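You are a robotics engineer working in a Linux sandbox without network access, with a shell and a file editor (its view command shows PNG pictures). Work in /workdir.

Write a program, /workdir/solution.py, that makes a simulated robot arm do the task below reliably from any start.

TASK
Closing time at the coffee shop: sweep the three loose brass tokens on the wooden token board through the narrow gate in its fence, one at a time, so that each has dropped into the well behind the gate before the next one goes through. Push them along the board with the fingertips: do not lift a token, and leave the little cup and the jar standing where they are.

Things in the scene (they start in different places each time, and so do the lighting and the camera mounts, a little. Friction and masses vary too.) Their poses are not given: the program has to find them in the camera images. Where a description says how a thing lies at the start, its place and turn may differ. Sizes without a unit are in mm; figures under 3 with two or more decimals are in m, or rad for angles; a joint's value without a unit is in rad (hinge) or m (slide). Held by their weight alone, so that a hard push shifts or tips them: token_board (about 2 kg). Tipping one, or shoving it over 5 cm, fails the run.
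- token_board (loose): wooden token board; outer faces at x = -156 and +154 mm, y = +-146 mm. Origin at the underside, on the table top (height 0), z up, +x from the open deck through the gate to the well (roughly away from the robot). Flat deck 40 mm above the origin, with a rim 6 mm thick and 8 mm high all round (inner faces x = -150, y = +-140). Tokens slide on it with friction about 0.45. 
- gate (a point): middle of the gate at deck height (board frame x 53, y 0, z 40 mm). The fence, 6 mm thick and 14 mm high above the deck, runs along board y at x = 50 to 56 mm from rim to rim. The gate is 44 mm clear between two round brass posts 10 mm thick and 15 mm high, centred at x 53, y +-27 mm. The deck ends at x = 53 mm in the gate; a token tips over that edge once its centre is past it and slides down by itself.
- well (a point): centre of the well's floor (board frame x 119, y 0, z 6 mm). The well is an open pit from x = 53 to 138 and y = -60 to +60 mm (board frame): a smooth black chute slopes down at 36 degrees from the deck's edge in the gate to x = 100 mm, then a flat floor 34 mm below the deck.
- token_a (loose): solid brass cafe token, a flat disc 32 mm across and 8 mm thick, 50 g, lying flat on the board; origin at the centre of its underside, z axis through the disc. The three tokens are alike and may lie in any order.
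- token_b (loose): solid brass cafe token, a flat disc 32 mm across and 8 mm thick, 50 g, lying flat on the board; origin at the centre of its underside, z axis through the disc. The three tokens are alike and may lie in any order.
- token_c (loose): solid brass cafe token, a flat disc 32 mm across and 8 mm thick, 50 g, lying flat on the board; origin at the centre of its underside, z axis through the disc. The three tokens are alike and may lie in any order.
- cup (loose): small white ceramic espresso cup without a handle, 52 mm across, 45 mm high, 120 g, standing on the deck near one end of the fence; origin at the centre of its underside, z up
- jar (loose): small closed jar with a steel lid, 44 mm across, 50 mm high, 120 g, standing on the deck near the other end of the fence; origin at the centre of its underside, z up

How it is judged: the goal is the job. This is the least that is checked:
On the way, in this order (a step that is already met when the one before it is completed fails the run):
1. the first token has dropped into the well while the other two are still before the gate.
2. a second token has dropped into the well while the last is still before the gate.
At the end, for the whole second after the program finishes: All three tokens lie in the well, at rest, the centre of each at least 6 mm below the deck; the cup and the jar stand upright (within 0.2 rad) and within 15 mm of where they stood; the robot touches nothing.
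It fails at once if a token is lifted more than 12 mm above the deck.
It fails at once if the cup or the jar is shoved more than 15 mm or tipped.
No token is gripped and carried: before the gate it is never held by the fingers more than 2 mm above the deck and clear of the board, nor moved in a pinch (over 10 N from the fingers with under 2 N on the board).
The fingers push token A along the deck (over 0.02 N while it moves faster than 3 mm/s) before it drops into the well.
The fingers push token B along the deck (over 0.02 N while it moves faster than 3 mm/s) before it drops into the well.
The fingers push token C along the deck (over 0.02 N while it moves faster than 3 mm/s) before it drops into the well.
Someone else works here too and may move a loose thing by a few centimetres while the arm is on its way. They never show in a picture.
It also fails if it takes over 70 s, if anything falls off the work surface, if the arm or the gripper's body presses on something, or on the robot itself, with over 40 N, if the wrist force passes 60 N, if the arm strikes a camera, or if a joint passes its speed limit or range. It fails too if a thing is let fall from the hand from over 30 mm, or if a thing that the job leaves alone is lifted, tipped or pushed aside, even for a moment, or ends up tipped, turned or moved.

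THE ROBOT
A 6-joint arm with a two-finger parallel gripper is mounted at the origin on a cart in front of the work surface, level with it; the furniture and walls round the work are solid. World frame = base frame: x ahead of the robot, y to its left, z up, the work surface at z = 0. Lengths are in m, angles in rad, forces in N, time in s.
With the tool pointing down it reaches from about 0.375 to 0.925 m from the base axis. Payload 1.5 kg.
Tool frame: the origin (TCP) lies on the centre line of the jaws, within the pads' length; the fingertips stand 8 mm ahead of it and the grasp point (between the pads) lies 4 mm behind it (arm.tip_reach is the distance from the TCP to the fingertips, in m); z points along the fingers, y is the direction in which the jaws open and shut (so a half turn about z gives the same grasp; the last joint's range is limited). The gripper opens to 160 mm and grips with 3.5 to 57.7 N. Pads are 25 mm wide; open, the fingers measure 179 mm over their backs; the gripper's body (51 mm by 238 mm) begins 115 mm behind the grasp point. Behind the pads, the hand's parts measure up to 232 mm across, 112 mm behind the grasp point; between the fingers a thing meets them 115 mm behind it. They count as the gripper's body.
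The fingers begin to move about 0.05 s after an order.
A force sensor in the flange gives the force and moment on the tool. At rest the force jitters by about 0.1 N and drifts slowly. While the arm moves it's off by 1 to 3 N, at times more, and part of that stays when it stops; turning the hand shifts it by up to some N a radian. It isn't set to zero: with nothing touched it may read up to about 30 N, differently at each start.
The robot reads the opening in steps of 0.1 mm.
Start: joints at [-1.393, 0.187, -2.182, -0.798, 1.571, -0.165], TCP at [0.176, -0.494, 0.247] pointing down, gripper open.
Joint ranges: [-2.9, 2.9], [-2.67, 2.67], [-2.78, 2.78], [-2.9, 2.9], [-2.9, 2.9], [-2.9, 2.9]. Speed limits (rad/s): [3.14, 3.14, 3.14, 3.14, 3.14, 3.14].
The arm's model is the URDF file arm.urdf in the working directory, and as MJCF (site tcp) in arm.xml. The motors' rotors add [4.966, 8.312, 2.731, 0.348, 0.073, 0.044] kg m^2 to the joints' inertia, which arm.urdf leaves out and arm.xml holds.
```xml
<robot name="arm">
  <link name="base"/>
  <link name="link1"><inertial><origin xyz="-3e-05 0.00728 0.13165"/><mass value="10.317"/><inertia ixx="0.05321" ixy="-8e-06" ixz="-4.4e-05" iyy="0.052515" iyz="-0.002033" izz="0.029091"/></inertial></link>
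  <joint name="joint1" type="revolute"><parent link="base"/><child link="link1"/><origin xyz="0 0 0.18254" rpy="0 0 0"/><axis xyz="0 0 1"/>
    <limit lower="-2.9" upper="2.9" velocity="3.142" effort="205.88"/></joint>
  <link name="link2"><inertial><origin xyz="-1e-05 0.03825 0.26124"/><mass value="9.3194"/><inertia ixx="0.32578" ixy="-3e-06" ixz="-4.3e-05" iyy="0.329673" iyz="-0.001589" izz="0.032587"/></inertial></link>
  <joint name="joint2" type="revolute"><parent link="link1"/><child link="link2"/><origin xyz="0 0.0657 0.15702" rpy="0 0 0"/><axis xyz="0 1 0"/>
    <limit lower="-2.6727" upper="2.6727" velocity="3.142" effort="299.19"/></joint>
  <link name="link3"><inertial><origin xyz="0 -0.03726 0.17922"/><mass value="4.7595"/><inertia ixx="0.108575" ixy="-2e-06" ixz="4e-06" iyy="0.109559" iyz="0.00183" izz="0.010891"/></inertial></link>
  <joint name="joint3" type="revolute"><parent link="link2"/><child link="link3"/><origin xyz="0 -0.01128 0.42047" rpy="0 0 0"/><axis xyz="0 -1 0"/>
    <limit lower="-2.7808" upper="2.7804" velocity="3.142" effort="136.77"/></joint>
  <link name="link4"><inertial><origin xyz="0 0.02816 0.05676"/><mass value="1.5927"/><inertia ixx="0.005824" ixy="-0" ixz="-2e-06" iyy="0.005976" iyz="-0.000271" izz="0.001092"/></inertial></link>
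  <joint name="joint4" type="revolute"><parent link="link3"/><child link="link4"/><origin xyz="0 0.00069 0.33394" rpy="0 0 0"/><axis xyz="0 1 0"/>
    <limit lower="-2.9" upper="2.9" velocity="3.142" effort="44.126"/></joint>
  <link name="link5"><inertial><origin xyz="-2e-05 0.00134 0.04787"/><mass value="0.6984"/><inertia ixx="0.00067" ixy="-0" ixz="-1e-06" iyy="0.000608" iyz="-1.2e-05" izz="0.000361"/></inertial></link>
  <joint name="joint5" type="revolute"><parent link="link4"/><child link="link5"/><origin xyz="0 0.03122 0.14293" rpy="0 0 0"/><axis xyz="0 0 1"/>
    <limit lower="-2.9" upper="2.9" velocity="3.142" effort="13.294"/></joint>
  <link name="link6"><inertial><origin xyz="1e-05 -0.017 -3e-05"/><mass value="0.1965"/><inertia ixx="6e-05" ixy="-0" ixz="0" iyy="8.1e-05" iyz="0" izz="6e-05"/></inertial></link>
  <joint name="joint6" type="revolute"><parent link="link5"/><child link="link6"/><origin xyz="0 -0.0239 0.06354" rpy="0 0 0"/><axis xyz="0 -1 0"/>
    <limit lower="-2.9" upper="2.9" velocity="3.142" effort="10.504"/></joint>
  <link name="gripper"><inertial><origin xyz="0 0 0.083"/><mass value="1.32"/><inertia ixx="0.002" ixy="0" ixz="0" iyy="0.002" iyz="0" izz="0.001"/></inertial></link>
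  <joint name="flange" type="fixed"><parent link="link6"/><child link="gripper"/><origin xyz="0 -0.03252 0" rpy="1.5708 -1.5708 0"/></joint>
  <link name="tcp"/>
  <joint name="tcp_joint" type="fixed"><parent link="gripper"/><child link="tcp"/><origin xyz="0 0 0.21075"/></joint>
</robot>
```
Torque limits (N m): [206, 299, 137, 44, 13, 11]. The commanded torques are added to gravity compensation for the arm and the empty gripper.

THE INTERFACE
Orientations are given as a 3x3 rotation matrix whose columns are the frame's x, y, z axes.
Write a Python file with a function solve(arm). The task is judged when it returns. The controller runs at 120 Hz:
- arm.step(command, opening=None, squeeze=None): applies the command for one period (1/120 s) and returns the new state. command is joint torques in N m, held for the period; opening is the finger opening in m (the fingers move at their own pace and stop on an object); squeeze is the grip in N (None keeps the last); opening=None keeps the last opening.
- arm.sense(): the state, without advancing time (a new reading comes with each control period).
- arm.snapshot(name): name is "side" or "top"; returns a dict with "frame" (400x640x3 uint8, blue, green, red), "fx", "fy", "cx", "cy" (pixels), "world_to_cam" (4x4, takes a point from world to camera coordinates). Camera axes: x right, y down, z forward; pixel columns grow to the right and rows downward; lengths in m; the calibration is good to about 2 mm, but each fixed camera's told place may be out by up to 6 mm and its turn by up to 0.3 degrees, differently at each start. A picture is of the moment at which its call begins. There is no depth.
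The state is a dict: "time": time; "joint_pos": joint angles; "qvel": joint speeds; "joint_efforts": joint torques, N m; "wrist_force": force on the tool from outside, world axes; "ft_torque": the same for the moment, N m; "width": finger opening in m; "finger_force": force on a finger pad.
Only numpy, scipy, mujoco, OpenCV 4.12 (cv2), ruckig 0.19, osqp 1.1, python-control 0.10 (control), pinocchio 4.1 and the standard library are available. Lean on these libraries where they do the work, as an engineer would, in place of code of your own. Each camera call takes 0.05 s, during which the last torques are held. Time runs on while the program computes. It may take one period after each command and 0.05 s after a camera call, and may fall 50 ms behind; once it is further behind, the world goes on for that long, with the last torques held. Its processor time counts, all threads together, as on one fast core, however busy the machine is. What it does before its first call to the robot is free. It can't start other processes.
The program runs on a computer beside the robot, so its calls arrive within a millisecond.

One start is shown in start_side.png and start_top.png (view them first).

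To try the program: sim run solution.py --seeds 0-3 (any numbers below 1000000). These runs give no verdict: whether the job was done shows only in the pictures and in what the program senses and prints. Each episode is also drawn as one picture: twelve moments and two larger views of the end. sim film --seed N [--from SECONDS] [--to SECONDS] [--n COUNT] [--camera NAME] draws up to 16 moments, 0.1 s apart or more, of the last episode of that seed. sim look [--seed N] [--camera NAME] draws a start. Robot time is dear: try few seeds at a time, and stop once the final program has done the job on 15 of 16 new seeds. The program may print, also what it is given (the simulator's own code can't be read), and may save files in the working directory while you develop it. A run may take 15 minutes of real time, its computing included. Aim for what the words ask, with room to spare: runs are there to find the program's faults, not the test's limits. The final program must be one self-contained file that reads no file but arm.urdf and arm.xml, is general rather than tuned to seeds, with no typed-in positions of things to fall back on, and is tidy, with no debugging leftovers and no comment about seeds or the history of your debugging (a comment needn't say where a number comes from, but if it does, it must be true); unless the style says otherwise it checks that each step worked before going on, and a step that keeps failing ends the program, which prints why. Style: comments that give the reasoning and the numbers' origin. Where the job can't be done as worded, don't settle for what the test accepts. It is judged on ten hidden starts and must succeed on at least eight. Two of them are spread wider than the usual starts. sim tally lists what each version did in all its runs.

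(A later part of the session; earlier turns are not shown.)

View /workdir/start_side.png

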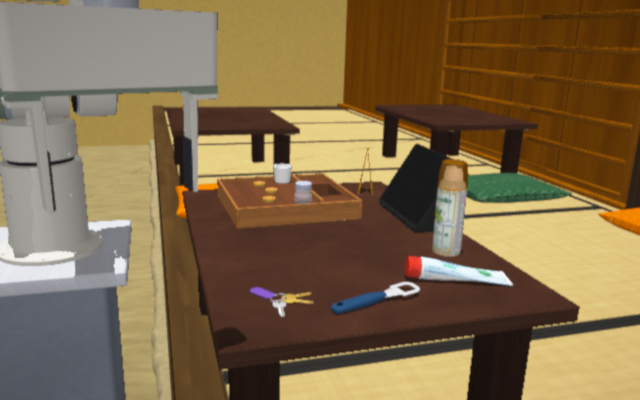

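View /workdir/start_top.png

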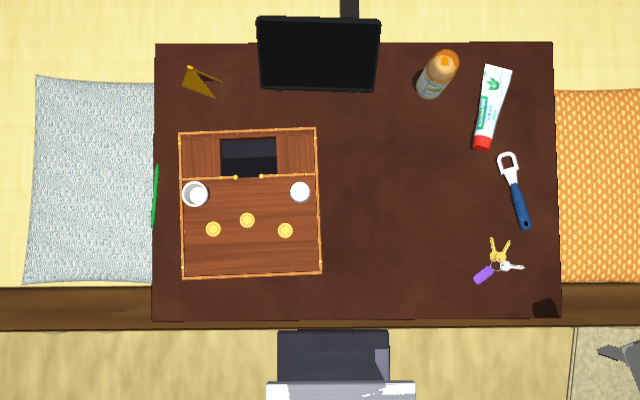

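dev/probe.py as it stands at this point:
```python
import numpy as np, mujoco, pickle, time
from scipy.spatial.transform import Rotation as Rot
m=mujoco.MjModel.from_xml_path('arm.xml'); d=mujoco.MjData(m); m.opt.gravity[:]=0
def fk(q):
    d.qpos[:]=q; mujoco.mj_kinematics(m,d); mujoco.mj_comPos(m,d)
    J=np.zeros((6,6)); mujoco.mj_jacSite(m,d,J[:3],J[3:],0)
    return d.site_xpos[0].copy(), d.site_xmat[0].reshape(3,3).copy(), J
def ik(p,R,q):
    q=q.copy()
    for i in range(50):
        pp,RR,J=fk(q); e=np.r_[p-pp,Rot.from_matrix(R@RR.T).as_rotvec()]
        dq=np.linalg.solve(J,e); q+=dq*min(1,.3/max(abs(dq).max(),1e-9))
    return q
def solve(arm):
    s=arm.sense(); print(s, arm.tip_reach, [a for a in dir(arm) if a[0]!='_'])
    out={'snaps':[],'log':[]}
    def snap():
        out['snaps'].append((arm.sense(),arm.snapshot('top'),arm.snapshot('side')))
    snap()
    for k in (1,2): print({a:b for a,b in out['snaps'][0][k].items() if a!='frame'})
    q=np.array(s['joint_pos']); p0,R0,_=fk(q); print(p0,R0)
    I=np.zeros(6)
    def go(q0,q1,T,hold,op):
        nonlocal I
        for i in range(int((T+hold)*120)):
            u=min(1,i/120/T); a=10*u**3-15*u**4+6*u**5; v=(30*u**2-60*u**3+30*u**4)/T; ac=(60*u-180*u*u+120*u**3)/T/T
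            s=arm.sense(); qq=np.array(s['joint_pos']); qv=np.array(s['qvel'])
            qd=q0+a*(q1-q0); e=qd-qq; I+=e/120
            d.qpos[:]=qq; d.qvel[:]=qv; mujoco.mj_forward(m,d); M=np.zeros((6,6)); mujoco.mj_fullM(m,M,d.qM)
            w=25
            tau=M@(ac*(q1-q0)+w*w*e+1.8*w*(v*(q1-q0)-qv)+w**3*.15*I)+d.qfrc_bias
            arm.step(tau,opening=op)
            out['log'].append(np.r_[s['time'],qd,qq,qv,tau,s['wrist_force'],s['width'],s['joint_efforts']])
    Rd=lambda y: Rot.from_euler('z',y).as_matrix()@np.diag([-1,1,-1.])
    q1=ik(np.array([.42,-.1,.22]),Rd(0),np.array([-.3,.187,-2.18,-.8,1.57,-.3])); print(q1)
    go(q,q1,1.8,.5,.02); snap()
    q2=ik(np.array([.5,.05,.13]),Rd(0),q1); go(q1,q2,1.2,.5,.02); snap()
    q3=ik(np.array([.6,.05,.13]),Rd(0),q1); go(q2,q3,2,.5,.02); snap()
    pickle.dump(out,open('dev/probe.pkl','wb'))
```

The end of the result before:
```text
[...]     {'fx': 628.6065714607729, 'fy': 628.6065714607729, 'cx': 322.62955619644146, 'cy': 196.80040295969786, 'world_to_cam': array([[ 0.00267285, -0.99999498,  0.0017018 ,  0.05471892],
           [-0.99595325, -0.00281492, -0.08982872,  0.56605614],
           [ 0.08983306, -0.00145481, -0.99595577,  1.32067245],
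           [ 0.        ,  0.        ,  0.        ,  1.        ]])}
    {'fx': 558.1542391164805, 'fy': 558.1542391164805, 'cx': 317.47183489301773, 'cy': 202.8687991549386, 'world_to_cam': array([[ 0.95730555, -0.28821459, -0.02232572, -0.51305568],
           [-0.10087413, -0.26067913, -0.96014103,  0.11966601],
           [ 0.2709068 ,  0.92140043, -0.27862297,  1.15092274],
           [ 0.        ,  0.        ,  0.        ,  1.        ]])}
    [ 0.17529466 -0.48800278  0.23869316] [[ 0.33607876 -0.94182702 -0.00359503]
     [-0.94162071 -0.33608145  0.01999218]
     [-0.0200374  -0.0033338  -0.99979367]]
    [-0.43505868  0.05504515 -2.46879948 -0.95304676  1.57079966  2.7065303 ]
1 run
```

```bash
cd /workdir; sed -i 's/mj_fullM(m,M,d.qM)/mj_fullM(m,d,M)/; s/diag(\[-1,1,-1.\])/diag([1,-1,-1.])/' dev/probe.py; sim run dev/probe.py --seeds 0 | grep -v '^     ' | cut -c1-200; cat > dev/v.py <<'E'
import pickle,cv2,numpy as np
o=pickle.load(open('dev/probe.pkl','rb'))
cv2.imwrite('m.png',np.vstack([np.hstack([s[1]['frame'],s[2]['frame']]) for s in o['snaps']]))
L=np.array(o['log']); np.set_printoptions(precision=2,suppress=True,linewidth=200)
for r in L[::20]: print('%.2f'%r[0],(r[1:7]-r[7:13])*1e3,r[19:25],r[25:28],r[28]*1e3)
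for k in (1,2): print(np.linalg.inv(o['snaps'][0][k]['world_to_cam']))
E
python3 dev/v.py
```

View /workdir/m.png

```text
seed 0: ran (8.2 s)
  peaks (forces smoothed over 0.04 s; joint_speed as a share of its limit): {'wrist_N': 1.9, 'joint_speed': 0.32}
  printed:
    {'time': 0.0, 'joint_pos': array([-1.39320617,  0.19253106, -2.1899634 , -0.79138451,  1.570786  ,
    {'fx': 628.6065714607729, 'fy': 628.6065714607729, 'cx': 322.62955619644146, 'cy': 196.80040295969786, 'world_to_cam': array([[ 0.00267285, -0.99999498,  0.0017018 ,  0.05471892],
    {'fx': 558.1542391164805, 'fy': 558.1542391164805, 'cx': 317.47183489301773, 'cy': 202.8687991549386, 'world_to_cam': array([[ 0.95730555, -0.28821459, -0.02232572, -0.51305568],
    [ 0.17529466 -0.48800278  0.23869316] [[ 0.33607876 -0.94182702 -0.00359503]
    [-0.43505779  0.05504692 -2.4688008  -0.95305295  1.570793   -0.43506147]
seed 0 drawn, picture: /workdir/pics/film_2_0.png
1 run
0.10 [-0.01 -0.03  0.07 -0.07 -0.   -0.  ] [-0.26  0.51 -0.41  0.01 -0.    0.  ] [  7.8   14.59 -24.72] 159.959
0.27 [ 0.83 -0.35 -0.83 -1.04  0.47 -1.89] [10.53 -4.6  -3.68 -0.62  0.2  -0.14] [  6.68  13.6  -25.05] 144.303
0.43 [ 0.33 -0.19 -0.53 -1.67  0.55 -3.62] [13.39 -5.94 -3.14 -0.77  0.27 -0.18] [  5.62  13.23 -24.15] 111.24
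0.60 [ 0.13 -0.08 -0.25 -0.86  0.47 -1.85] [13.84 -6.52 -3.43 -0.68  0.26 -0.18] [  4.17  13.4  -24.81] 77.456
0.77 [ 0.14  0.03 -0.1  -0.44  0.23 -0.9 ] [10.5  -4.66 -3.46 -0.59  0.2  -0.19] [  1.8   13.22 -22.05] 43.568999999999996
0.93 [ 0.17  0.05 -0.01 -0.16 -0.07 -0.53] [ 7.36 -4.85 -2.38 -0.64  0.13 -0.18] [  3.93  13.02 -27.44] 21.218
1.10 [ 0.1   0.04 -0.01 -0.06 -0.33 -0.25] [ 1.8  -2.38 -1.82 -0.55  0.02 -0.17] [  3.72  13.79 -25.61] 20.084999999999997
1.27 [ 0.17 -0.01  0.02  0.04 -0.49  0.04] [-2.55 -3.04 -0.89 -0.63 -0.06 -0.15] [  1.49  14.08 -25.14] 19.982
1.43 [-0.04 -0.07  0.08 -0.01 -0.57  0.26] [-5.07 -0.93  0.27 -0.64 -0.11 -0.14] [  1.81  11.96 -25.58] 19.982
1.60 [-0.07 -0.08  0.05  0.1  -0.49  0.36] [-6.42 -1.81  0.19 -0.7  -0.13 -0.12] [  0.8   14.14 -25.12] 19.982
1.77 [-0.06 -0.15 -0.09  0.15 -0.32  0.34] [-2.56 -1.19 -0.87 -0.6  -0.08 -0.12] [  0.48  12.98 -26.16] 19.982
1.93 [-0.05 -0.07  0.    0.13  0.06  0.29] [ 3.47 -3.61 -1.48 -0.62  0.03 -0.14] [  0.87  11.33 -25.23] 19.982
2.10 [-0.18  0.03  0.09  0.11  0.    0.3 ] [ 3.06 -3.42 -1.01 -0.61  0.01 -0.13] [  0.76  11.45 -25.46] 19.982
2.27 [-0.19  0.08  0.13  0.12  0.    0.3 ] [ 2.17 -1.84 -1.42 -0.59  0.01 -0.12] [  0.67  11.43 -25.39] 19.982
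2.53 [-0.12  0.17  0.14  0.06  0.01  0.37] [ 5.4   6.71 -0.41 -0.69  0.06 -0.09] [  0.33  11.57 -25.36] 19.982
2.70 [0.25 0.69 1.26 0.09 0.44 7.47] [11.25 18.95  3.36 -1.06  0.19  0.26] [ -0.79  11.2  -25.82] 19.982
2.87 [ 0.15  0.13  0.59 -0.07  0.44  5.57] [10.38 18.22  2.31 -0.89  0.2   0.25] [ -0.43   9.58 -24.19] 19.982
3.03 [ 0.09 -0.03  0.08 -0.17  0.23  2.98] [ 7.07  8.59  1.68 -0.75  0.16  0.23] [  1.31   9.89 -22.66] 19.982
3.20 [ 0.01 -0.08  0.   -0.2  -0.14  1.37] [ 1.49 -2.14  0.74 -0.62  0.05  0.18] [  0.05  10.72 -25.23] 19.982
3.37 [-0.12  0.05  0.12 -0.16 -0.44  0.16] [ -3.92 -11.4    0.74  -0.46  -0.08   0.12] [  0.36  10.62 -25.74] 19.982
3.53 [ 0.    0.23  0.15  0.13 -0.44 -0.67] [ -3.06 -10.47   0.71  -0.46  -0.08   0.1 ] [  1.    12.88 -26.7 ] 19.982
3.70 [ 0.14  0.31  0.14  0.23 -0.05 -1.  ] [ 2.88  4.14  2.03 -0.6   0.02  0.13] [  0.1   11.24 -25.57] 19.982
3.87 [-0.19 -0.04  0.06  0.31 -0.01 -1.  ] [ 2.22  3.47  1.6  -0.53  0.03  0.11] [  0.22  10.98 -25.49] 19.982
4.03 [-0.19 -0.16 -0.02  0.29 -0.01 -1.  ] [ 1.81  2.4   2.   -0.54  0.02  0.1 ] [ -0.13  11.33 -25.15] 19.982
4.30 [-0.18 -0.17 -0.04  0.28 -0.01 -1.  ] [ 2.21  1.31  1.74 -0.55  0.02  0.08] [  0.14  11.3  -25.19] 19.982
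4.47 [-0.14  0.09  0.13  1.22 -0.01 -0.94] [2.07 5.47 2.73 0.3  0.01 0.07] [  0.12  11.63 -25.68] 19.982
4.63 [ 0.21  0.01  0.31  2.9   0.03 -0.57] [2.92 4.63 3.55 0.68 0.03 0.07] [ -0.09  11.71 -25.13] 19.982
4.80 [ 0.1  -0.01  0.17  1.46 -0.01  0.27] [3.51 4.28 3.18 0.74 0.05 0.1 ] [ -0.56  11.44 -25.77] 19.982
4.97 [ 0.11 -0.07  0.08  0.65  0.05  1.57] [2.81 5.19 3.   0.65 0.04 0.15] [ -0.08  11.4  -24.85] 19.982
5.13 [-0.01 -0.03  0.09  0.29  0.01  1.08] [3.71 4.47 2.62 0.7  0.03 0.14] [ -1.31  11.02 -26.28] 19.982
5.30 [ 0.    0.07 -0.01  0.17  0.01  0.4 ] [3.   3.32 1.78 0.78 0.05 0.13] [  1.01  11.42 -25.82] 19.982
5.47 [ 0.05 -0.06 -0.    0.07  0.01  0.18] [4.04 4.03 1.19 0.69 0.04 0.13] [ -0.43  11.51 -24.95] 19.982
5.63 [-0.02  0.04 -0.04 -0.    0.    0.05] [3.59 2.86 0.95 0.54 0.04 0.13] [ -0.72  12.07 -25.17] 19.982
5.80 [-0.04 -0.01 -0.02 -0.08 -0.02  0.02] [2.88 0.3  0.15 0.54 0.02 0.13] [  0.46  11.76 -25.16] 19.982
5.97 [-0.04  0.08 -0.1   0.05 -0.02 -0.01] [ 2.58  1.   -0.09  0.65  0.02  0.14] [  0.94  11.11 -24.26] 19.982
6.13 [-0.07  0.08  0.   -0.01 -0.04 -0.  ] [2.84 2.9  1.09 0.61 0.02 0.14] [ -0.16  11.82 -25.55] 19.982
6.30 [-0.05  0.   -0.03 -0.1  -0.02  0.06] [2.88 3.98 1.41 0.65 0.03 0.14] [  0.03  11.72 -25.51] 19.982
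6.47 [-0.07 -0.07 -0.09 -0.11 -0.01  0.06] [3.05 3.98 1.8  0.63 0.02 0.14] [  0.09  11.89 -25.27] 19.982
6.63 [-0.07 -0.07 -0.12 -0.09 -0.01  0.06] [2.81 2.36 1.3  0.54 0.02 0.14] [  0.17  12.01 -25.3 ] 19.982
[[ 0.   -1.    0.09  0.44]
 [-1.   -0.   -0.    0.06]
 [ 0.   -0.09 -1.    1.37]
 [ 0.    0.    0.    1.  ]]
[[ 0.96 -0.1   0.27  0.19]
 [-0.29 -0.26  0.92 -1.18]
 [-0.02 -0.96 -0.28  0.42]
 [ 0.    0.    0.    1.  ]]
```

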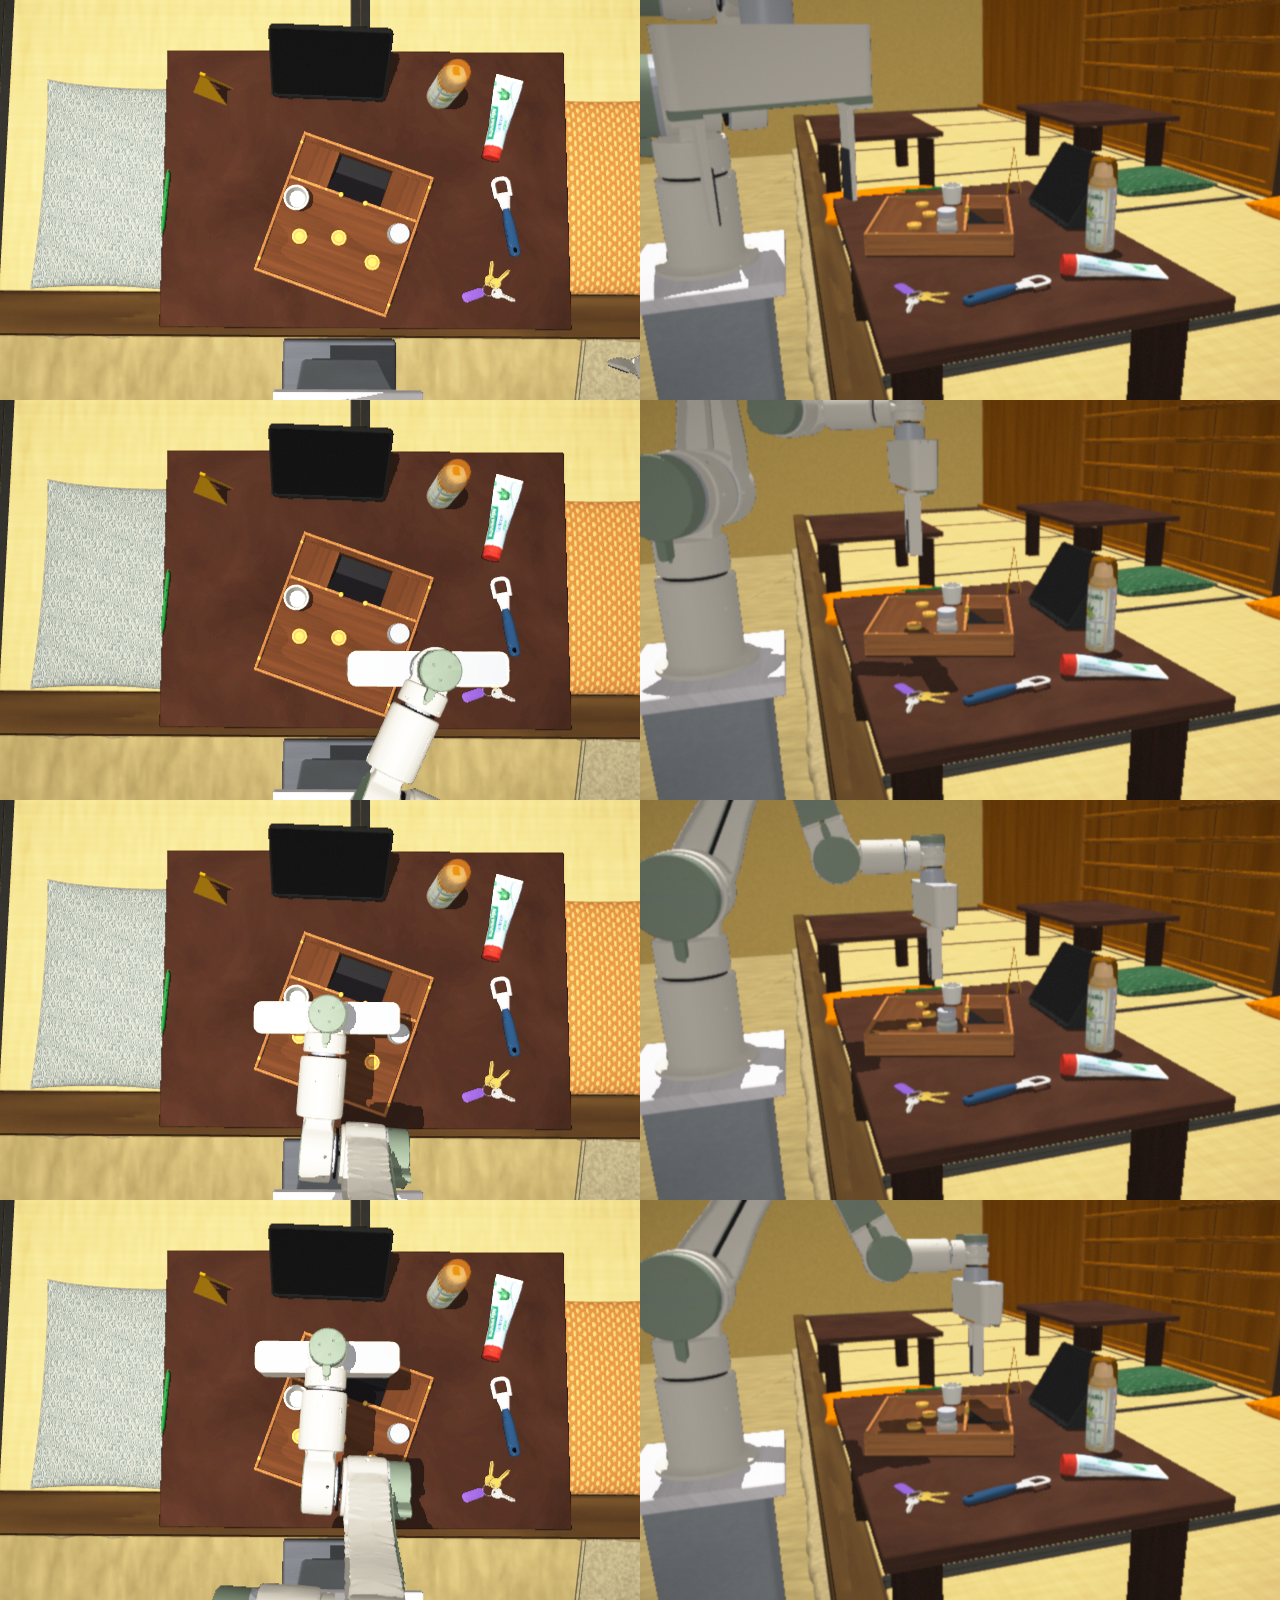

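```bash
cd /workdir; cat > dev/v.py <<'E'
import pickle,cv2,numpy as np
o=pickle.load(open('dev/probe.pkl','rb'))
S=o['snaps']
z=lambda im,x,y,w=200,k=4: cv2.resize(im[y:y+w,x:x+w],None,fx=k,fy=k,interpolation=cv2.INTER_CUBIC)
a=z(S[0][1]['frame'],245,125); b=z(S[2][1]['frame'],245,125)
c=z(S[0][2]['frame'],40,40); d=z(S[3][2]['frame'],210,60)
cv2.imwrite('m.png',np.vstack([np.hstack([a,b]),np.hstack([c,d])]))
f=S[0][1]['frame']; g=S[2][1]['frame']
print(f[262,360:385].tolist()); print(g[262,360:385].tolist()); print(f[250,255:272].tolist())
print(f[198,280:312:2].tolist());print(f[233,385:412:2].tolist())
E
python3 dev/v.py
```

View /workdir/m.png

```text
[[52, 89, 158], [51, 89, 157], [52, 89, 158], [52, 89, 157], [66, 153, 214], [117, 250, 255], [123, 231, 255], [124, 205, 255], [116, 247, 255], [119, 250, 255], [118, 251, 255], [119, 250, 255], [115, 249, 255], [116, 248, 255], [115, 249, 255], [115, 248, 255], [123, 228, 255], [125, 205, 255], [118, 248, 255], [77, 196, 239], [50, 100, 160], [48, 82, 145], [47, 81, 145], [48, 82, 144], [44, 80, 140]]
[[26, 41, 71], [27, 43, 73], [26, 41, 71], [28, 43, 72], [36, 77, 110], [54, 141, 183], [56, 112, 178], [57, 95, 177], [56, 136, 184], [56, 144, 186], [56, 145, 187], [56, 143, 185], [53, 140, 182], [54, 139, 182], [106, 244, 254], [113, 247, 255], [122, 226, 255], [122, 201, 255], [114, 246, 255], [74, 191, 237], [48, 97, 157], [48, 82, 143], [48, 80, 142], [46, 79, 140], [43, 78, 137]]
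[[45, 61, 105], [44, 60, 104], [46, 61, 104], [44, 59, 101], [43, 59, 101], [65, 115, 187], [80, 156, 234], [75, 146, 227], [42, 77, 130], [26, 44, 73], [45, 80, 139], [49, 85, 146], [48, 84, 147], [48, 82, 144], [47, 80, 141], [47, 79, 140], [47, 77, 137]]
[[80, 150, 230], [46, 83, 137], [254, 255, 255], [157, 166, 169], [146, 156, 158], [255, 255, 255], [255, 255, 255], [255, 255, 255], [255, 255, 255], [255, 255, 255], [255, 255, 255], [255, 255, 255], [255, 255, 255], [222, 231, 232], [202, 217, 226], [27, 42, 72]]
[[52, 91, 158], [150, 166, 183], [158, 159, 157], [253, 253, 253], [253, 253, 253], [253, 253, 253], [253, 253, 253], [253, 253, 253], [253, 252, 253], [252, 252, 252], [252, 251, 251], [252, 251, 251], [168, 170, 181], [37, 66, 110]]
```

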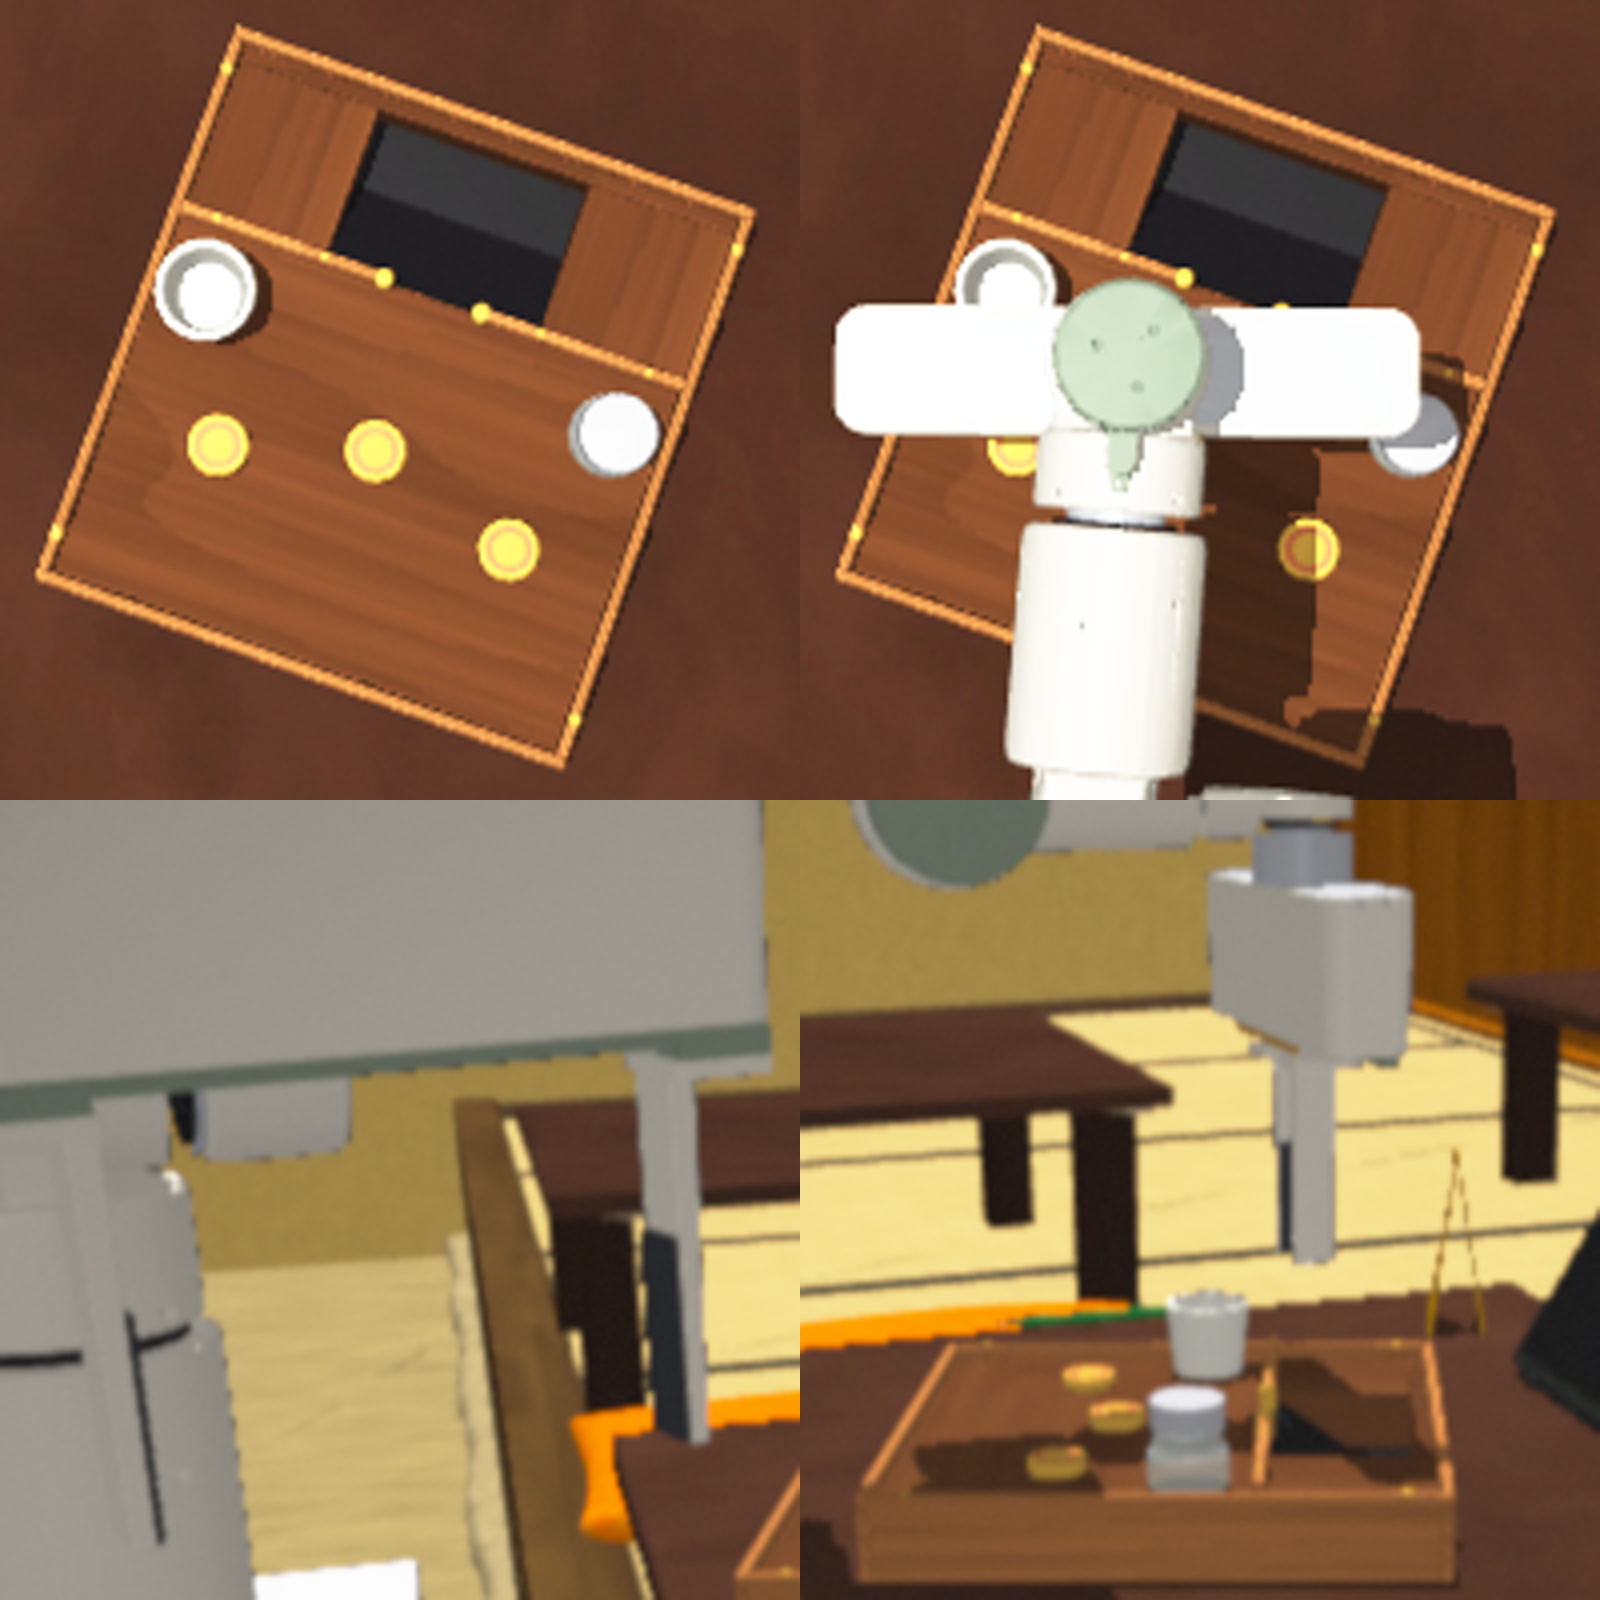

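```bash
cd /workdir; (for s in $(seq 14 73); do sim look --seed $s --camera top >/dev/null; done)
cat > dev/vision.py <<'E'
import cv2
import numpy as np
from scipy.optimize import least_squares

cv2.setNumThreads(1)

# ---- The board, in its own frame (m), from the task's description ----
DECK_Z = 0.040
RIM_Z, FENCE_Z = DECK_Z + 0.008, DECK_Z + 0.014
DECK_BACK, DECK_SIDE = -0.150, 0.140      # inner faces of the rim
FENCE_FRONT, GATE_X = 0.050, 0.053
POST_Y, POST_R = 0.027, 0.005
WELL_END, WELL_SIDE = 0.138, 0.060
CHUTE_END, CHUTE_SLOPE = 0.100, np.tan(np.radians(36))
TOKEN_R, TOKEN_H, TOKEN_COUNT = 0.016, 0.008, 3
VESSEL_R = 0.026                          # the cup's radius; serves for the slimmer jar too
VESSEL_Z = DECK_Z + 0.045                 # the cup's lip; the jar's lid is 5 mm higher
# Centre lines of the 6 mm wide tops of the rim and the fence: (start, end, height).
RIDGES = [((-0.153, -0.143), (-0.153, 0.143), RIM_Z), ((0.151, -0.143), (0.151, 0.143), RIM_Z),
          ((-0.153, -0.143), (0.151, -0.143), RIM_Z), ((-0.153, 0.143), (0.151, 0.143), RIM_Z),
          ((GATE_X, -0.143), (GATE_X, -POST_Y), FENCE_Z), ((GATE_X, POST_Y), (GATE_X, 0.143), FENCE_Z)]


class Failure(Exception):
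    """A step that cannot be completed; the message says why."""


def unit(angle):
    return np.stack([np.cos(angle), np.sin(angle)], axis=-1)


def turn(points, angle):
    c, s = np.cos(angle), np.sin(angle)
    return np.asarray(points) @ np.array([[c, s], [-s, c]])


def to_world(board, points):
    """Board-frame points in the world; `board` is the pose (x, y, yaw)."""
    return turn(points, board[2]) + board[:2]


def to_board(board, points):
    return turn(np.asarray(points) - board[:2], -board[2])


class Picture:
    """A top-camera picture that is read at world points.

    `bias` is what must be added to a place worked out from the camera's told pose
    to get the true place.
    """

    def __init__(self, shot, bias):
        self.bgr = shot["frame"].astype(np.float32)
        lens = np.array([[shot["fx"], 0, shot["cx"]], [0, shot["fy"], shot["cy"]], [0, 0, 1]])
        self.matrix = lens @ np.asarray(shot["world_to_cam"])[:3]
        self.matrix[:, 3] -= self.matrix[:, :2] @ bias
        # A shadow scales the brightness, so contrasts in its logarithm stay the same.
        # Green separates brass and the pale rim from the red-brown wood best.
        self.log_green = np.log(self.bgr[..., 1] + 10)

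    def pixels(self, xy, z):
        h = xy @ self.matrix[:, :2].T + np.multiply.outer(z, self.matrix[:, 2]) + self.matrix[:, 3]
        return h[..., :2] / h[..., 2:]

    def read(self, image, xy, z):
        """`image` at a 2-D array of world points `xy` at height `z`."""
        return cv2.remap(image, self.pixels(xy, z).astype(np.float32), None, cv2.INTER_LINEAR,
                         borderMode=cv2.BORDER_REPLICATE)


def grid(xs, ys):
    return np.stack(np.meshgrid(xs, ys, indexing="ij"), axis=-1)


def disc(radius_cells):
    n = int(np.ceil(radius_cells))
    return (np.linalg.norm(grid(np.arange(-n, n + 1), np.arange(-n, n + 1)), axis=-1) <= radius_cells).astype(np.float32)


def search_board(picture):
    """The board's rough pose: the best match of its drawn outline anywhere in the arm's reach."""
    cell, half = 0.004, 56          # 56 cells span the board's half diagonal of 0.213 m
    # The top-hat keeps only light lines under 5 px wide; the rim is about 3 px wide.
    ridges = np.minimum(cv2.morphologyEx(picture.log_green, cv2.MORPH_TOPHAT, np.ones((5, 5))), 0.5)
    places = grid(np.arange(0.15, 1.0, cell), np.arange(-0.6, 0.6, cell))
    plan = picture.read(cv2.GaussianBlur(ridges, (0, 0), 1.5), places, RIM_Z)
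    best_score, best = -1, None
    for yaw in np.radians(np.arange(-60, 61, 3)):       # the well lies roughly away from the robot
        outline = np.zeros((2 * half + 1, 2 * half + 1), np.float32)
        for start, end, _ in RIDGES:
            a, b = np.rint(turn([start, end], yaw) / cell + half).astype(int)[:, ::-1].tolist()
            cv2.line(outline, a, b, 1.0)
        match = cv2.matchTemplate(plan, cv2.GaussianBlur(outline, (0, 0), 1.0), cv2.TM_CCOEFF_NORMED)
        _, score, _, (col, row) = cv2.minMaxLoc(match)
        if score > best_score:
            best_score, best = score, np.append(places[row + half, col + half], yaw)
    return best


def fit_board(picture, guess):
    """Refine a pose on the rim and fence; also returns the share of their length that fits it."""
    along = np.linspace(0.06, 0.94, 24)[:, None]
    points = np.vstack([np.add(a, along * np.subtract(b, a)) for a, b, _ in RIDGES])
    normals = np.repeat([(1.0, 0.0) if a[0] == b[0] else (0.0, 1.0) for a, b, _ in RIDGES], len(along), axis=0)
    heights = np.repeat([z for _, _, z in RIDGES], len(along))[:, None]
    across = np.arange(-32, 33) * 0.0005
    lines = points[:, None] + across[:, None] * normals[:, None]
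    board = guess
    for _ in range(2):
        world = to_world(board, lines)
        profile = cv2.GaussianBlur(picture.read(picture.log_green, world, heights), (9, 1), 2.0)
        # A ridge is lighter than both its flanks, 12 samples (one rim width) to either side.
        ridge = profile[:, 12:-12] - np.maximum(profile[:, :-24], profile[:, 24:])
        seen = ridge.max(axis=1) > 0.15
        if seen.mean() < 0.2:
            return board, 0.0
        weight = np.maximum(ridge[seen] - 0.5 * ridge[seen].max(axis=1, keepdims=True), 0)
        crest = np.einsum("ij,ijk->ik", weight / weight.sum(axis=1, keepdims=True), world[seen, 12:-12])
        fit = least_squares(lambda pose: np.sum((to_board(pose, crest) - points[seen]) * normals[seen], axis=1),
                            board, loss="cauchy", f_scale=0.001, x_scale=(1, 1, 5))
        board = fit.x
    return board, np.sum(np.abs(fit.fun) < 0.002) / len(points)


def find_discs(mask, places, radius_cells, least_cover):
    """Places where a disc is mostly covered by `mask`, best first, each blob counted once."""
    kernel = disc(radius_cells)
    mask, found = mask.astype(np.float32), []
    while True:
        cover = cv2.filter2D(mask, -1, kernel / kernel.sum(), borderType=cv2.BORDER_CONSTANT)
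        _, best, _, (col, row) = cv2.minMaxLoc(cv2.GaussianBlur(cover, (0, 0), 1.0))
        if best < least_cover:
            return np.reshape(found, (-1, 2))
        found.append(places[row, col])
        cv2.circle(mask, (col, row), int(round(radius_cells)), 0.0, -1)


def centre_token(picture, board, guess):
    """Fit a circle of the token's size to the edge where brass gives way to the darker deck."""
    radii = np.arange(0.010, 0.0221, 0.0005)
    rays = guess + unit(np.linspace(0, 2 * np.pi, 32, endpoint=False))[:, None] * radii[:, None]
    profile = picture.read(picture.log_green, to_world(board, rays), DECK_Z + TOKEN_H)
    drop = profile[:, :-4] - profile[:, 4:]
    edge = rays[np.arange(len(rays)), drop.argmax(axis=1) + 2][drop.max(axis=1) > 0.15]
    if len(edge) < len(rays) / 3:
        return guess
    return least_squares(lambda c: np.linalg.norm(edge - c, axis=1) - TOKEN_R, guess,
                         loss="cauchy", f_scale=0.001).x


def find_things(picture, board):
    """Board-frame centres of the tokens on the deck, those past the gate, and the cup and jar."""
    cell = 0.002
    places = grid(np.arange(DECK_BACK, WELL_END + 0.008, cell), np.arange(-DECK_SIDE - 0.006, DECK_SIDE + 0.007, cell))
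    world = to_world(board, places)
    # Colour ratios outlast shadows. Read off the pictures: green/red is about 0.55 on the
    # deck, 0.65 on the rim and over 0.75 on brass; blue/red is under 0.5 on all three
    # and over 0.9 on the cup and jar.
    blue, green, red = cv2.split(picture.read(picture.bgr, world, DECK_Z + TOKEN_H))
    brass = (green > 0.7 * red) & (blue < 0.72 * green) & (red > 70)
    # Closing bridges the copper-coloured ring on a token's face.
    brass = cv2.morphologyEx(brass.astype(np.uint8), cv2.MORPH_CLOSE, disc(1.5).astype(np.uint8))
    tokens = find_discs(brass, places, TOKEN_R / cell, 0.45)
    on_deck = np.reshape([centre_token(picture, board, t) for t in tokens if t[0] < GATE_X], (-1, 2))
    blue, green, red = cv2.split(picture.read(picture.bgr, world, VESSEL_Z))
    pale = (blue > 0.75 * red) & (red > 60) & (places[..., 0] < GATE_X)
    return on_deck, tokens[tokens[:, 0] >= GATE_X], find_discs(pale, places, VESSEL_R / cell, 0.45)
E
cat > dev/tv.py <<'E'
import sys,pickle,time; sys.path.insert(0,'dev')
from vision import *
np.set_printoptions(precision=0,suppress=True,linewidth=200)
o=pickle.load(open('dev/probe.pkl','rb')); shot=dict(o['snaps'][0][1])
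fr=[s[1]['frame'] for s in o['snaps']]+[cv2.imread(f'pics/look_{s}.png') for s in range(2,74)]
tiles=[]
for i,f in enumerate(fr):
    shot['frame']=f; t=time.process_time(); P=Picture(shot,np.zeros(2)); b0=search_board(P); t1=time.process_time(); b,sh=fit_board(P,b0); T,W,V=find_things(P,b); t2=time.process_time()
    print(i-2,b[:2]*1e3,'%.1f %.2f'%(np.degrees(b[2]),sh),'%.0f %.0f ms'%((t1-t)*1e3,(t2-t1)*1e3),(T[np.argsort(T[:,1])]*1e3).ravel(),len(W),(V*1e3).ravel(), 'rmin',np.linalg.norm(to_world(b,T),axis=1).min().round(3))
E
python3 dev/tv.py
```

```text
-2 [510.  12.] -19.6 0.97 46 18 ms [-59. -82. -33.   1. -58.  79.] 0 [  14.  110.   14. -110.] rmin 0.43
-1 [510.  12.] -19.6 0.91 43 16 ms [-34.   1. -58.  79.] 0 [ -76.  -72.  -50. -120.   14.  110.   14. -110.  -82. -120.] rmin 0.48
0 [510.  12.] -19.6 0.73 42 26 ms [-58. -82. -59.  79.] 0 [-116.   -4.  -52.   26.  -28.  108.    6.   40.   18.  -28.   26.  -80.   14.  110. -104.   34.  -30.   68.  -16.    0.  -72.   -8.   16. -110.  -50.  130. -132.  -26.   32.   14.] rmin 0.43
1 [510.  12.] -19.6 0.46 42 25 ms [-58.  79.] 0 [-116. -112. -116.   12.  -58.   28.   -6.   58.  -86.  -60.   14.  108.  -66. -120.   30.   32. -130.  -64.  -16.   12.   14. -110.  -54.   64.   38.   78. -126.  -22.  -74.  -14.  -68.  -86.] rmin 0.493
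2 [578. 119.] -14.5 0.64 40 15 ms [-68. -74. -65.  -2. -66.  74.] 0 [  16.  110.   14. -108.] rmin 0.498
3 [603. -12.] 4.3 0.76 42 17 ms [-76. -66. -61.   4. -90.  64.] 0 [  14. -110.   18.  106.] rmin 0.511
4 [518.  18.] -15.1 0.98 43 16 ms [-55. -68. -62.   7. -68.  63.] 0 [  16. -108.   14.  110.] rmin 0.449
5 [524.  55.] -7.4 0.50 42 16 ms [-63. -76. -65. -11. -90.  60.] 0 [  20.  104.   12. -108.] rmin 0.452
6 [560.  61.] -6.1 0.62 43 16 ms [-91. -57. -52.   2. -49.  68.] 0 [  18.  108.   18. -108.] rmin 0.464
7 [562. 112.] -9.9 0.78 42 16 ms [-83. -74. -30.   6. -83.  79.] 0 [  14.  110.   14. -106.] rmin 0.471
8 [573. 166.] 13.1 0.81 42 17 ms [-83. -73. -50.  -7. -55.  64.] 0 [  18. -108.   16.  106.] rmin 0.514
9 [546.  48.] 10.7 0.56 43 17 ms [-72. -81. -23. -11. -61.  77.] 0 [  14. -108.   18.  106.] rmin 0.485
10 [540.  82.] -12.4 0.58 44 17 ms [-55. -73. -26.  -4. -69.  52.] 0 [  20.  102.   20. -110.] rmin 0.471
11 [517. 116.] -19.3 0.94 44 16 ms [-79. -67. -64.   9. -89.  80.] 0 [  20. -112.   18.  106.] rmin 0.428
12 [578. 222.] -14.3 0.59 44 17 ms [-92. -67. -62.   5. -77.  55.] 0 [  16.  102.   14. -112.] rmin 0.505
13 [601.  31.] -8.3 0.98 44 16 ms [-83. -57. -71.   8. -92.  81.] 0 [  14. -110.   12.  108.] rmin 0.511
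14 [550. -59.] 16.1 0.99 42 15 ms [-62. -80. -34.  -0. -66.  69.] 0 [  16.  110.   20. -108.] rmin 0.468
15 [506. 204.] -17.7 0.97 43 16 ms [-60. -57. -53.  -1. -70.  57.] 0 [  16. -106.   12.  108.] rmin 0.463
16 [539. -49.] -5.7 0.62 43 16 ms [-85. -62. -26. -11. -65.  50.] 0 [  16. -110.   18.  108.] rmin 0.46
17 [551.  90.] -4.1 0.92 43 17 ms [-85. -64. -40.   5. -87.  64.] 0 [  18.  108.   10. -110.] rmin 0.462
18 [580. 122.] -16.0 0.47 42 16 ms [-78. -61. -39.  -3. -49.  64.] 0 [  20.  100.   16. -108.] rmin 0.496
19 [519. 194.] -16.4 0.53 42 16 ms [-51. -64. -41.  -1. -78.  75.] 0 [  18. -100.   18.  108.] rmin 0.475
20 [524.  20.] 2.3 0.66 43 16 ms [-64. -71. -19.   6. -74.  55.] 0 [  14. -108.   12.  110.] rmin 0.454
21 [552. 122.] -17.7 0.57 43 17 ms [-84. -63. -63.   7. -64.  78.] 0 [  18.  102.   14. -110.] rmin 0.461
22 [514. -78.] 5.5 0.58 42 16 ms [-65. -81. -27. -11. -72.  78.] 0 [  14.  106.   14. -104.] rmin 0.435
23 [573.  61.] -16.9 0.62 44 16 ms [-74. -73. -57.   1. -63.  73.] 0 [  16.  102.   16. -108.] rmin 0.481
24 [557.  33.] 0.3 0.99 44 16 ms [-63. -70. -66.   5. -70.  69.] 0 [  12. -108.   14.  106.] rmin 0.493
25 [572. -41.] -6.2 0.60 44 17 ms [-59. -51. -29.  -5. -93.  59.] 0 [  16.  108.   14. -104.] rmin 0.487
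26 [528. -77.] 8.9 0.67 43 17 ms [-71. -70. -60.   2. -57.  69.] 0 [  14.  108.   14. -102.] rmin 0.462
27 [545. 150.] -8.1 0.58 43 16 ms [-74. -77. -58.  -7. -51.  72.] 0 [  14.  102.   18. -110.] rmin 0.468
28 [527.  97.] -17.3 0.97 43 16 ms [-81. -58. -23.   0. -93.  62.] 0 [  16. -112.   18.  106.] rmin 0.438
29 [564.   9.] -9.3 0.64 42 15 ms [-58. -61. -50.  -8. -88.  54.] 0 [  20. -104.   12.  110.] rmin 0.492
30 [536.  50.] 2.9 0.60 42 17 ms [-82. -64. -63.  -4. -58.  75.] 0 [  18.  106.   18. -110.] rmin 0.458
31 [565.  29.] -1.1 0.60 43 17 ms [-67. -53. -60.   8. -63.  50.] 0 [  16.  102.   10. -106.] rmin 0.497
32 [565.  -8.] -6.8 0.72 44 16 ms [-80. -66. -36.   5. -63.  79.] 0 [  12. -110.   14.  106.] rmin 0.482
33 [542. 123.] -9.3 0.65 43 16 ms [-82. -77. -42.  -3. -67.  64.] 0 [  16. -104.   12.  108.] rmin 0.453
34 [576.  36.] 7.9 0.99 43 16 ms [-54. -61. -25.   1. -73.  76.] 0 [  14. -106.   16.  112.] rmin 0.504
35 [543. -22.] 17.7 0.97 44 16 ms [-58. -77. -24.   6. -90.  52.] 0 [  16. -110.   12.  106.] rmin 0.442
36 [550. 143.] -3.3 0.81 44 17 ms [-79. -70. -26.  -6. -63.  66.] 0 [  14. -106.   12.  104.] rmin 0.474
37 [498.  61.] 7.4 0.63 43 17 ms [-55. -59. -65.  -5. -79.  66.] 0 [  18.  106.   12. -106.] rmin 0.427
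38 [508. -35.] 5.5 0.98 43 16 ms [-90. -80. -46.  -1. -53.  54.] 0 [  14. -108.   14.  110.] rmin 0.444
39 [539.   7.] -6.6 0.67 43 17 ms [-59. -60. -57.  10. -67.  77.] 0 [  18. -108.   14.  108.] rmin 0.475
40 [564.  49.] -18.9 0.95 43 15 ms [-90. -78. -53.   3. -64.  80.] 0 [  18. -110.   12.  106.] rmin 0.454
41 [536. 209.] 12.9 0.92 43 17 ms [-61. -56. -40.  -4. -56.  62.] 0 [  18. -110.   14.  108.] rmin 0.508
42 [543.  -5.] 6.5 0.99 43 17 ms [-78. -54. -30.  -7. -90.  81.] 0 [  16.  106.   18. -104.] rmin 0.449
43 [ 556. -117.] 15.0 0.66 44 16 ms [-50. -53. -55.  -0. -67.  60.] 0 [  18. -104.   16.  108.] rmin 0.482
44 [542.  -5.] 19.7 0.85 43 16 ms [-51. -68. -52.   5. -86.  78.] 0 [  16. -108.   16.  106.] rmin 0.436
45 [551. 196.] 13.5 0.73 43 17 ms [-66. -57. -40.  -3. -71.  74.] 0 [  20.  106.   16. -112.] rmin 0.516
46 [588.  30.] 5.9 0.98 43 16 ms [-55. -67. -31.   1. -53.  55.] 0 [  14. -110.   16.  110.] rmin 0.536
47 [524.  95.] -14.0 0.97 44 16 ms [-62. -58. -28.   0. -52.  62.] 0 [  16.  110.   18. -110.] rmin 0.453
48 [500. 197.] 9.3 0.58 42 16 ms [-87. -81. -42.   3. -64.  74.] 0 [  16.  104.   14. -112.] rmin 0.439
49 [557. 173.] 3.5 0.79 43 16 ms [-54. -63. -19.  -1. -64.  52.] 0 [  20.  106.   18. -112.] rmin 0.518
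50 [510. 123.] 18.3 0.64 42 16 ms [-49. -67. -41.  -0. -82.  72.] 0 [  12.  112.   12. -104.] rmin 0.441
51 [551.  71.] -12.0 0.97 42 15 ms [-54. -58. -33.  -2. -60.  58.] 0 [  18. -108.   12.  106.] rmin 0.486
52 [506. 214.] -19.2 0.66 42 16 ms [-53. -69. -68.  -7. -68.  78.] 0 [  14.  104.   14. -110.] rmin 0.465
53 [574. 101.] 16.7 0.71 42 17 ms [-81. -70. -35.  11. -89.  73.] 0 [  12. -104.   12.  110.] rmin 0.49
54 [531. 110.] 3.1 0.51 43 17 ms [-71. -57. -62.  11. -88.  67.] 0 [  16.  110.   16. -104.] rmin 0.466
55 [524. 229.] -9.5 0.99 43 16 ms [-80. -65. -23.  -9. -73.  75.] 0 [  12.  110.   18. -112.] rmin 0.47
56 [539.   2.] 10.7 0.62 43 16 ms [-91. -65. -50.  -1. -68.  56.] 0 [  20.  108.   14. -106.] rmin 0.464
57 [511. -31.] -6.2 0.97 43 16 ms [-86. -67. -33.  -4. -76.  57.] 0 [  18. -108.   16.  110.] rmin 0.428
58 [532. 141.] -11.9 0.67 44 17 ms [-69. -74. -62.  -1. -55.  54.] 0 [  14. -110.   16.  106.] rmin 0.457
59 [557. 124.] -3.8 0.58 42 16 ms [-74. -62. -21.  -9. -85.  54.] 0 [  16. -110.   18.  100.] rmin 0.484
60 [551. -13.] 19.2 0.98 42 16 ms [-65. -81. -21.  -2. -56.  69.] 0 [  16.  110.   14. -108.] rmin 0.476
61 [510. 129.] 9.6 0.98 43 16 ms [-65. -64. -23.  -6. -75.  81.] 0 [  14.  108.   10. -112.] rmin 0.46
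62 [466. 221.] -8.3 0.99 44 16 ms [-57. -81. -26.   6. -63.  78.] 0 [  20. -108.   14.  104.] rmin 0.425
63 [550. 190.] 0.1 0.50 43 15 ms [-71. -68. -54.  -4. -83.  54.] 0 [  18. -110.   14.  102.] rmin 0.495
64 [544. 124.] -7.2 0.69 43 17 ms [-75. -66. -38.  -8. -55.  53.] 0 [  20.  106.   16. -108.] rmin 0.466
65 [526. 172.] -10.2 0.74 44 17 ms [-80. -81. -67.  -8. -52.  68.] 0 [  14.  108.   18. -110.] rmin 0.446
66 [506. 101.] 5.5 0.63 44 16 ms [-57. -67. -46.  -4. -71.  73.] 0 [  16. -110.   14.  100.] rmin 0.457
67 [528. -43.] -8.5 0.61 44 16 ms [-83. -82. -50. -10. -66.  62.] 0 [  14. -110.   18.  106.] rmin 0.449
68 [532. 179.] 3.8 0.51 43 17 ms [-85. -56. -42.   5. -49.  74.] 0 [  20. -106.   12.  106.] rmin 0.466
69 [563. 175.] 10.1 0.64 44 16 ms [-58. -57. -46.  -7. -71.  78.] 0 [  12.  112.   16. -106.] rmin 0.528
70 [529.  95.] 17.7 0.76 44 21 ms [-92. -71. -69.   6. -61.  66.] 0 [  12. -110.   12.  106.] rmin 0.462
71 [596.  85.] 4.9 0.62 44 16 ms [-57. -71. -58.   1. -84.  51.] 0 [  20.  104.   14. -110.] rmin 0.524
72 [529. -17.] -15.6 0.60 43 16 ms [-52. -72. -66.  -6. -61.  59.] 0 [  18. -112.   16.  106.] rmin 0.464
73 [526. 159.] 19.2 0.68 44 17 ms [-90. -79. -61.   5. -84.  51.] 0 [  14.  108.   12. -106.] rmin 0.466
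```

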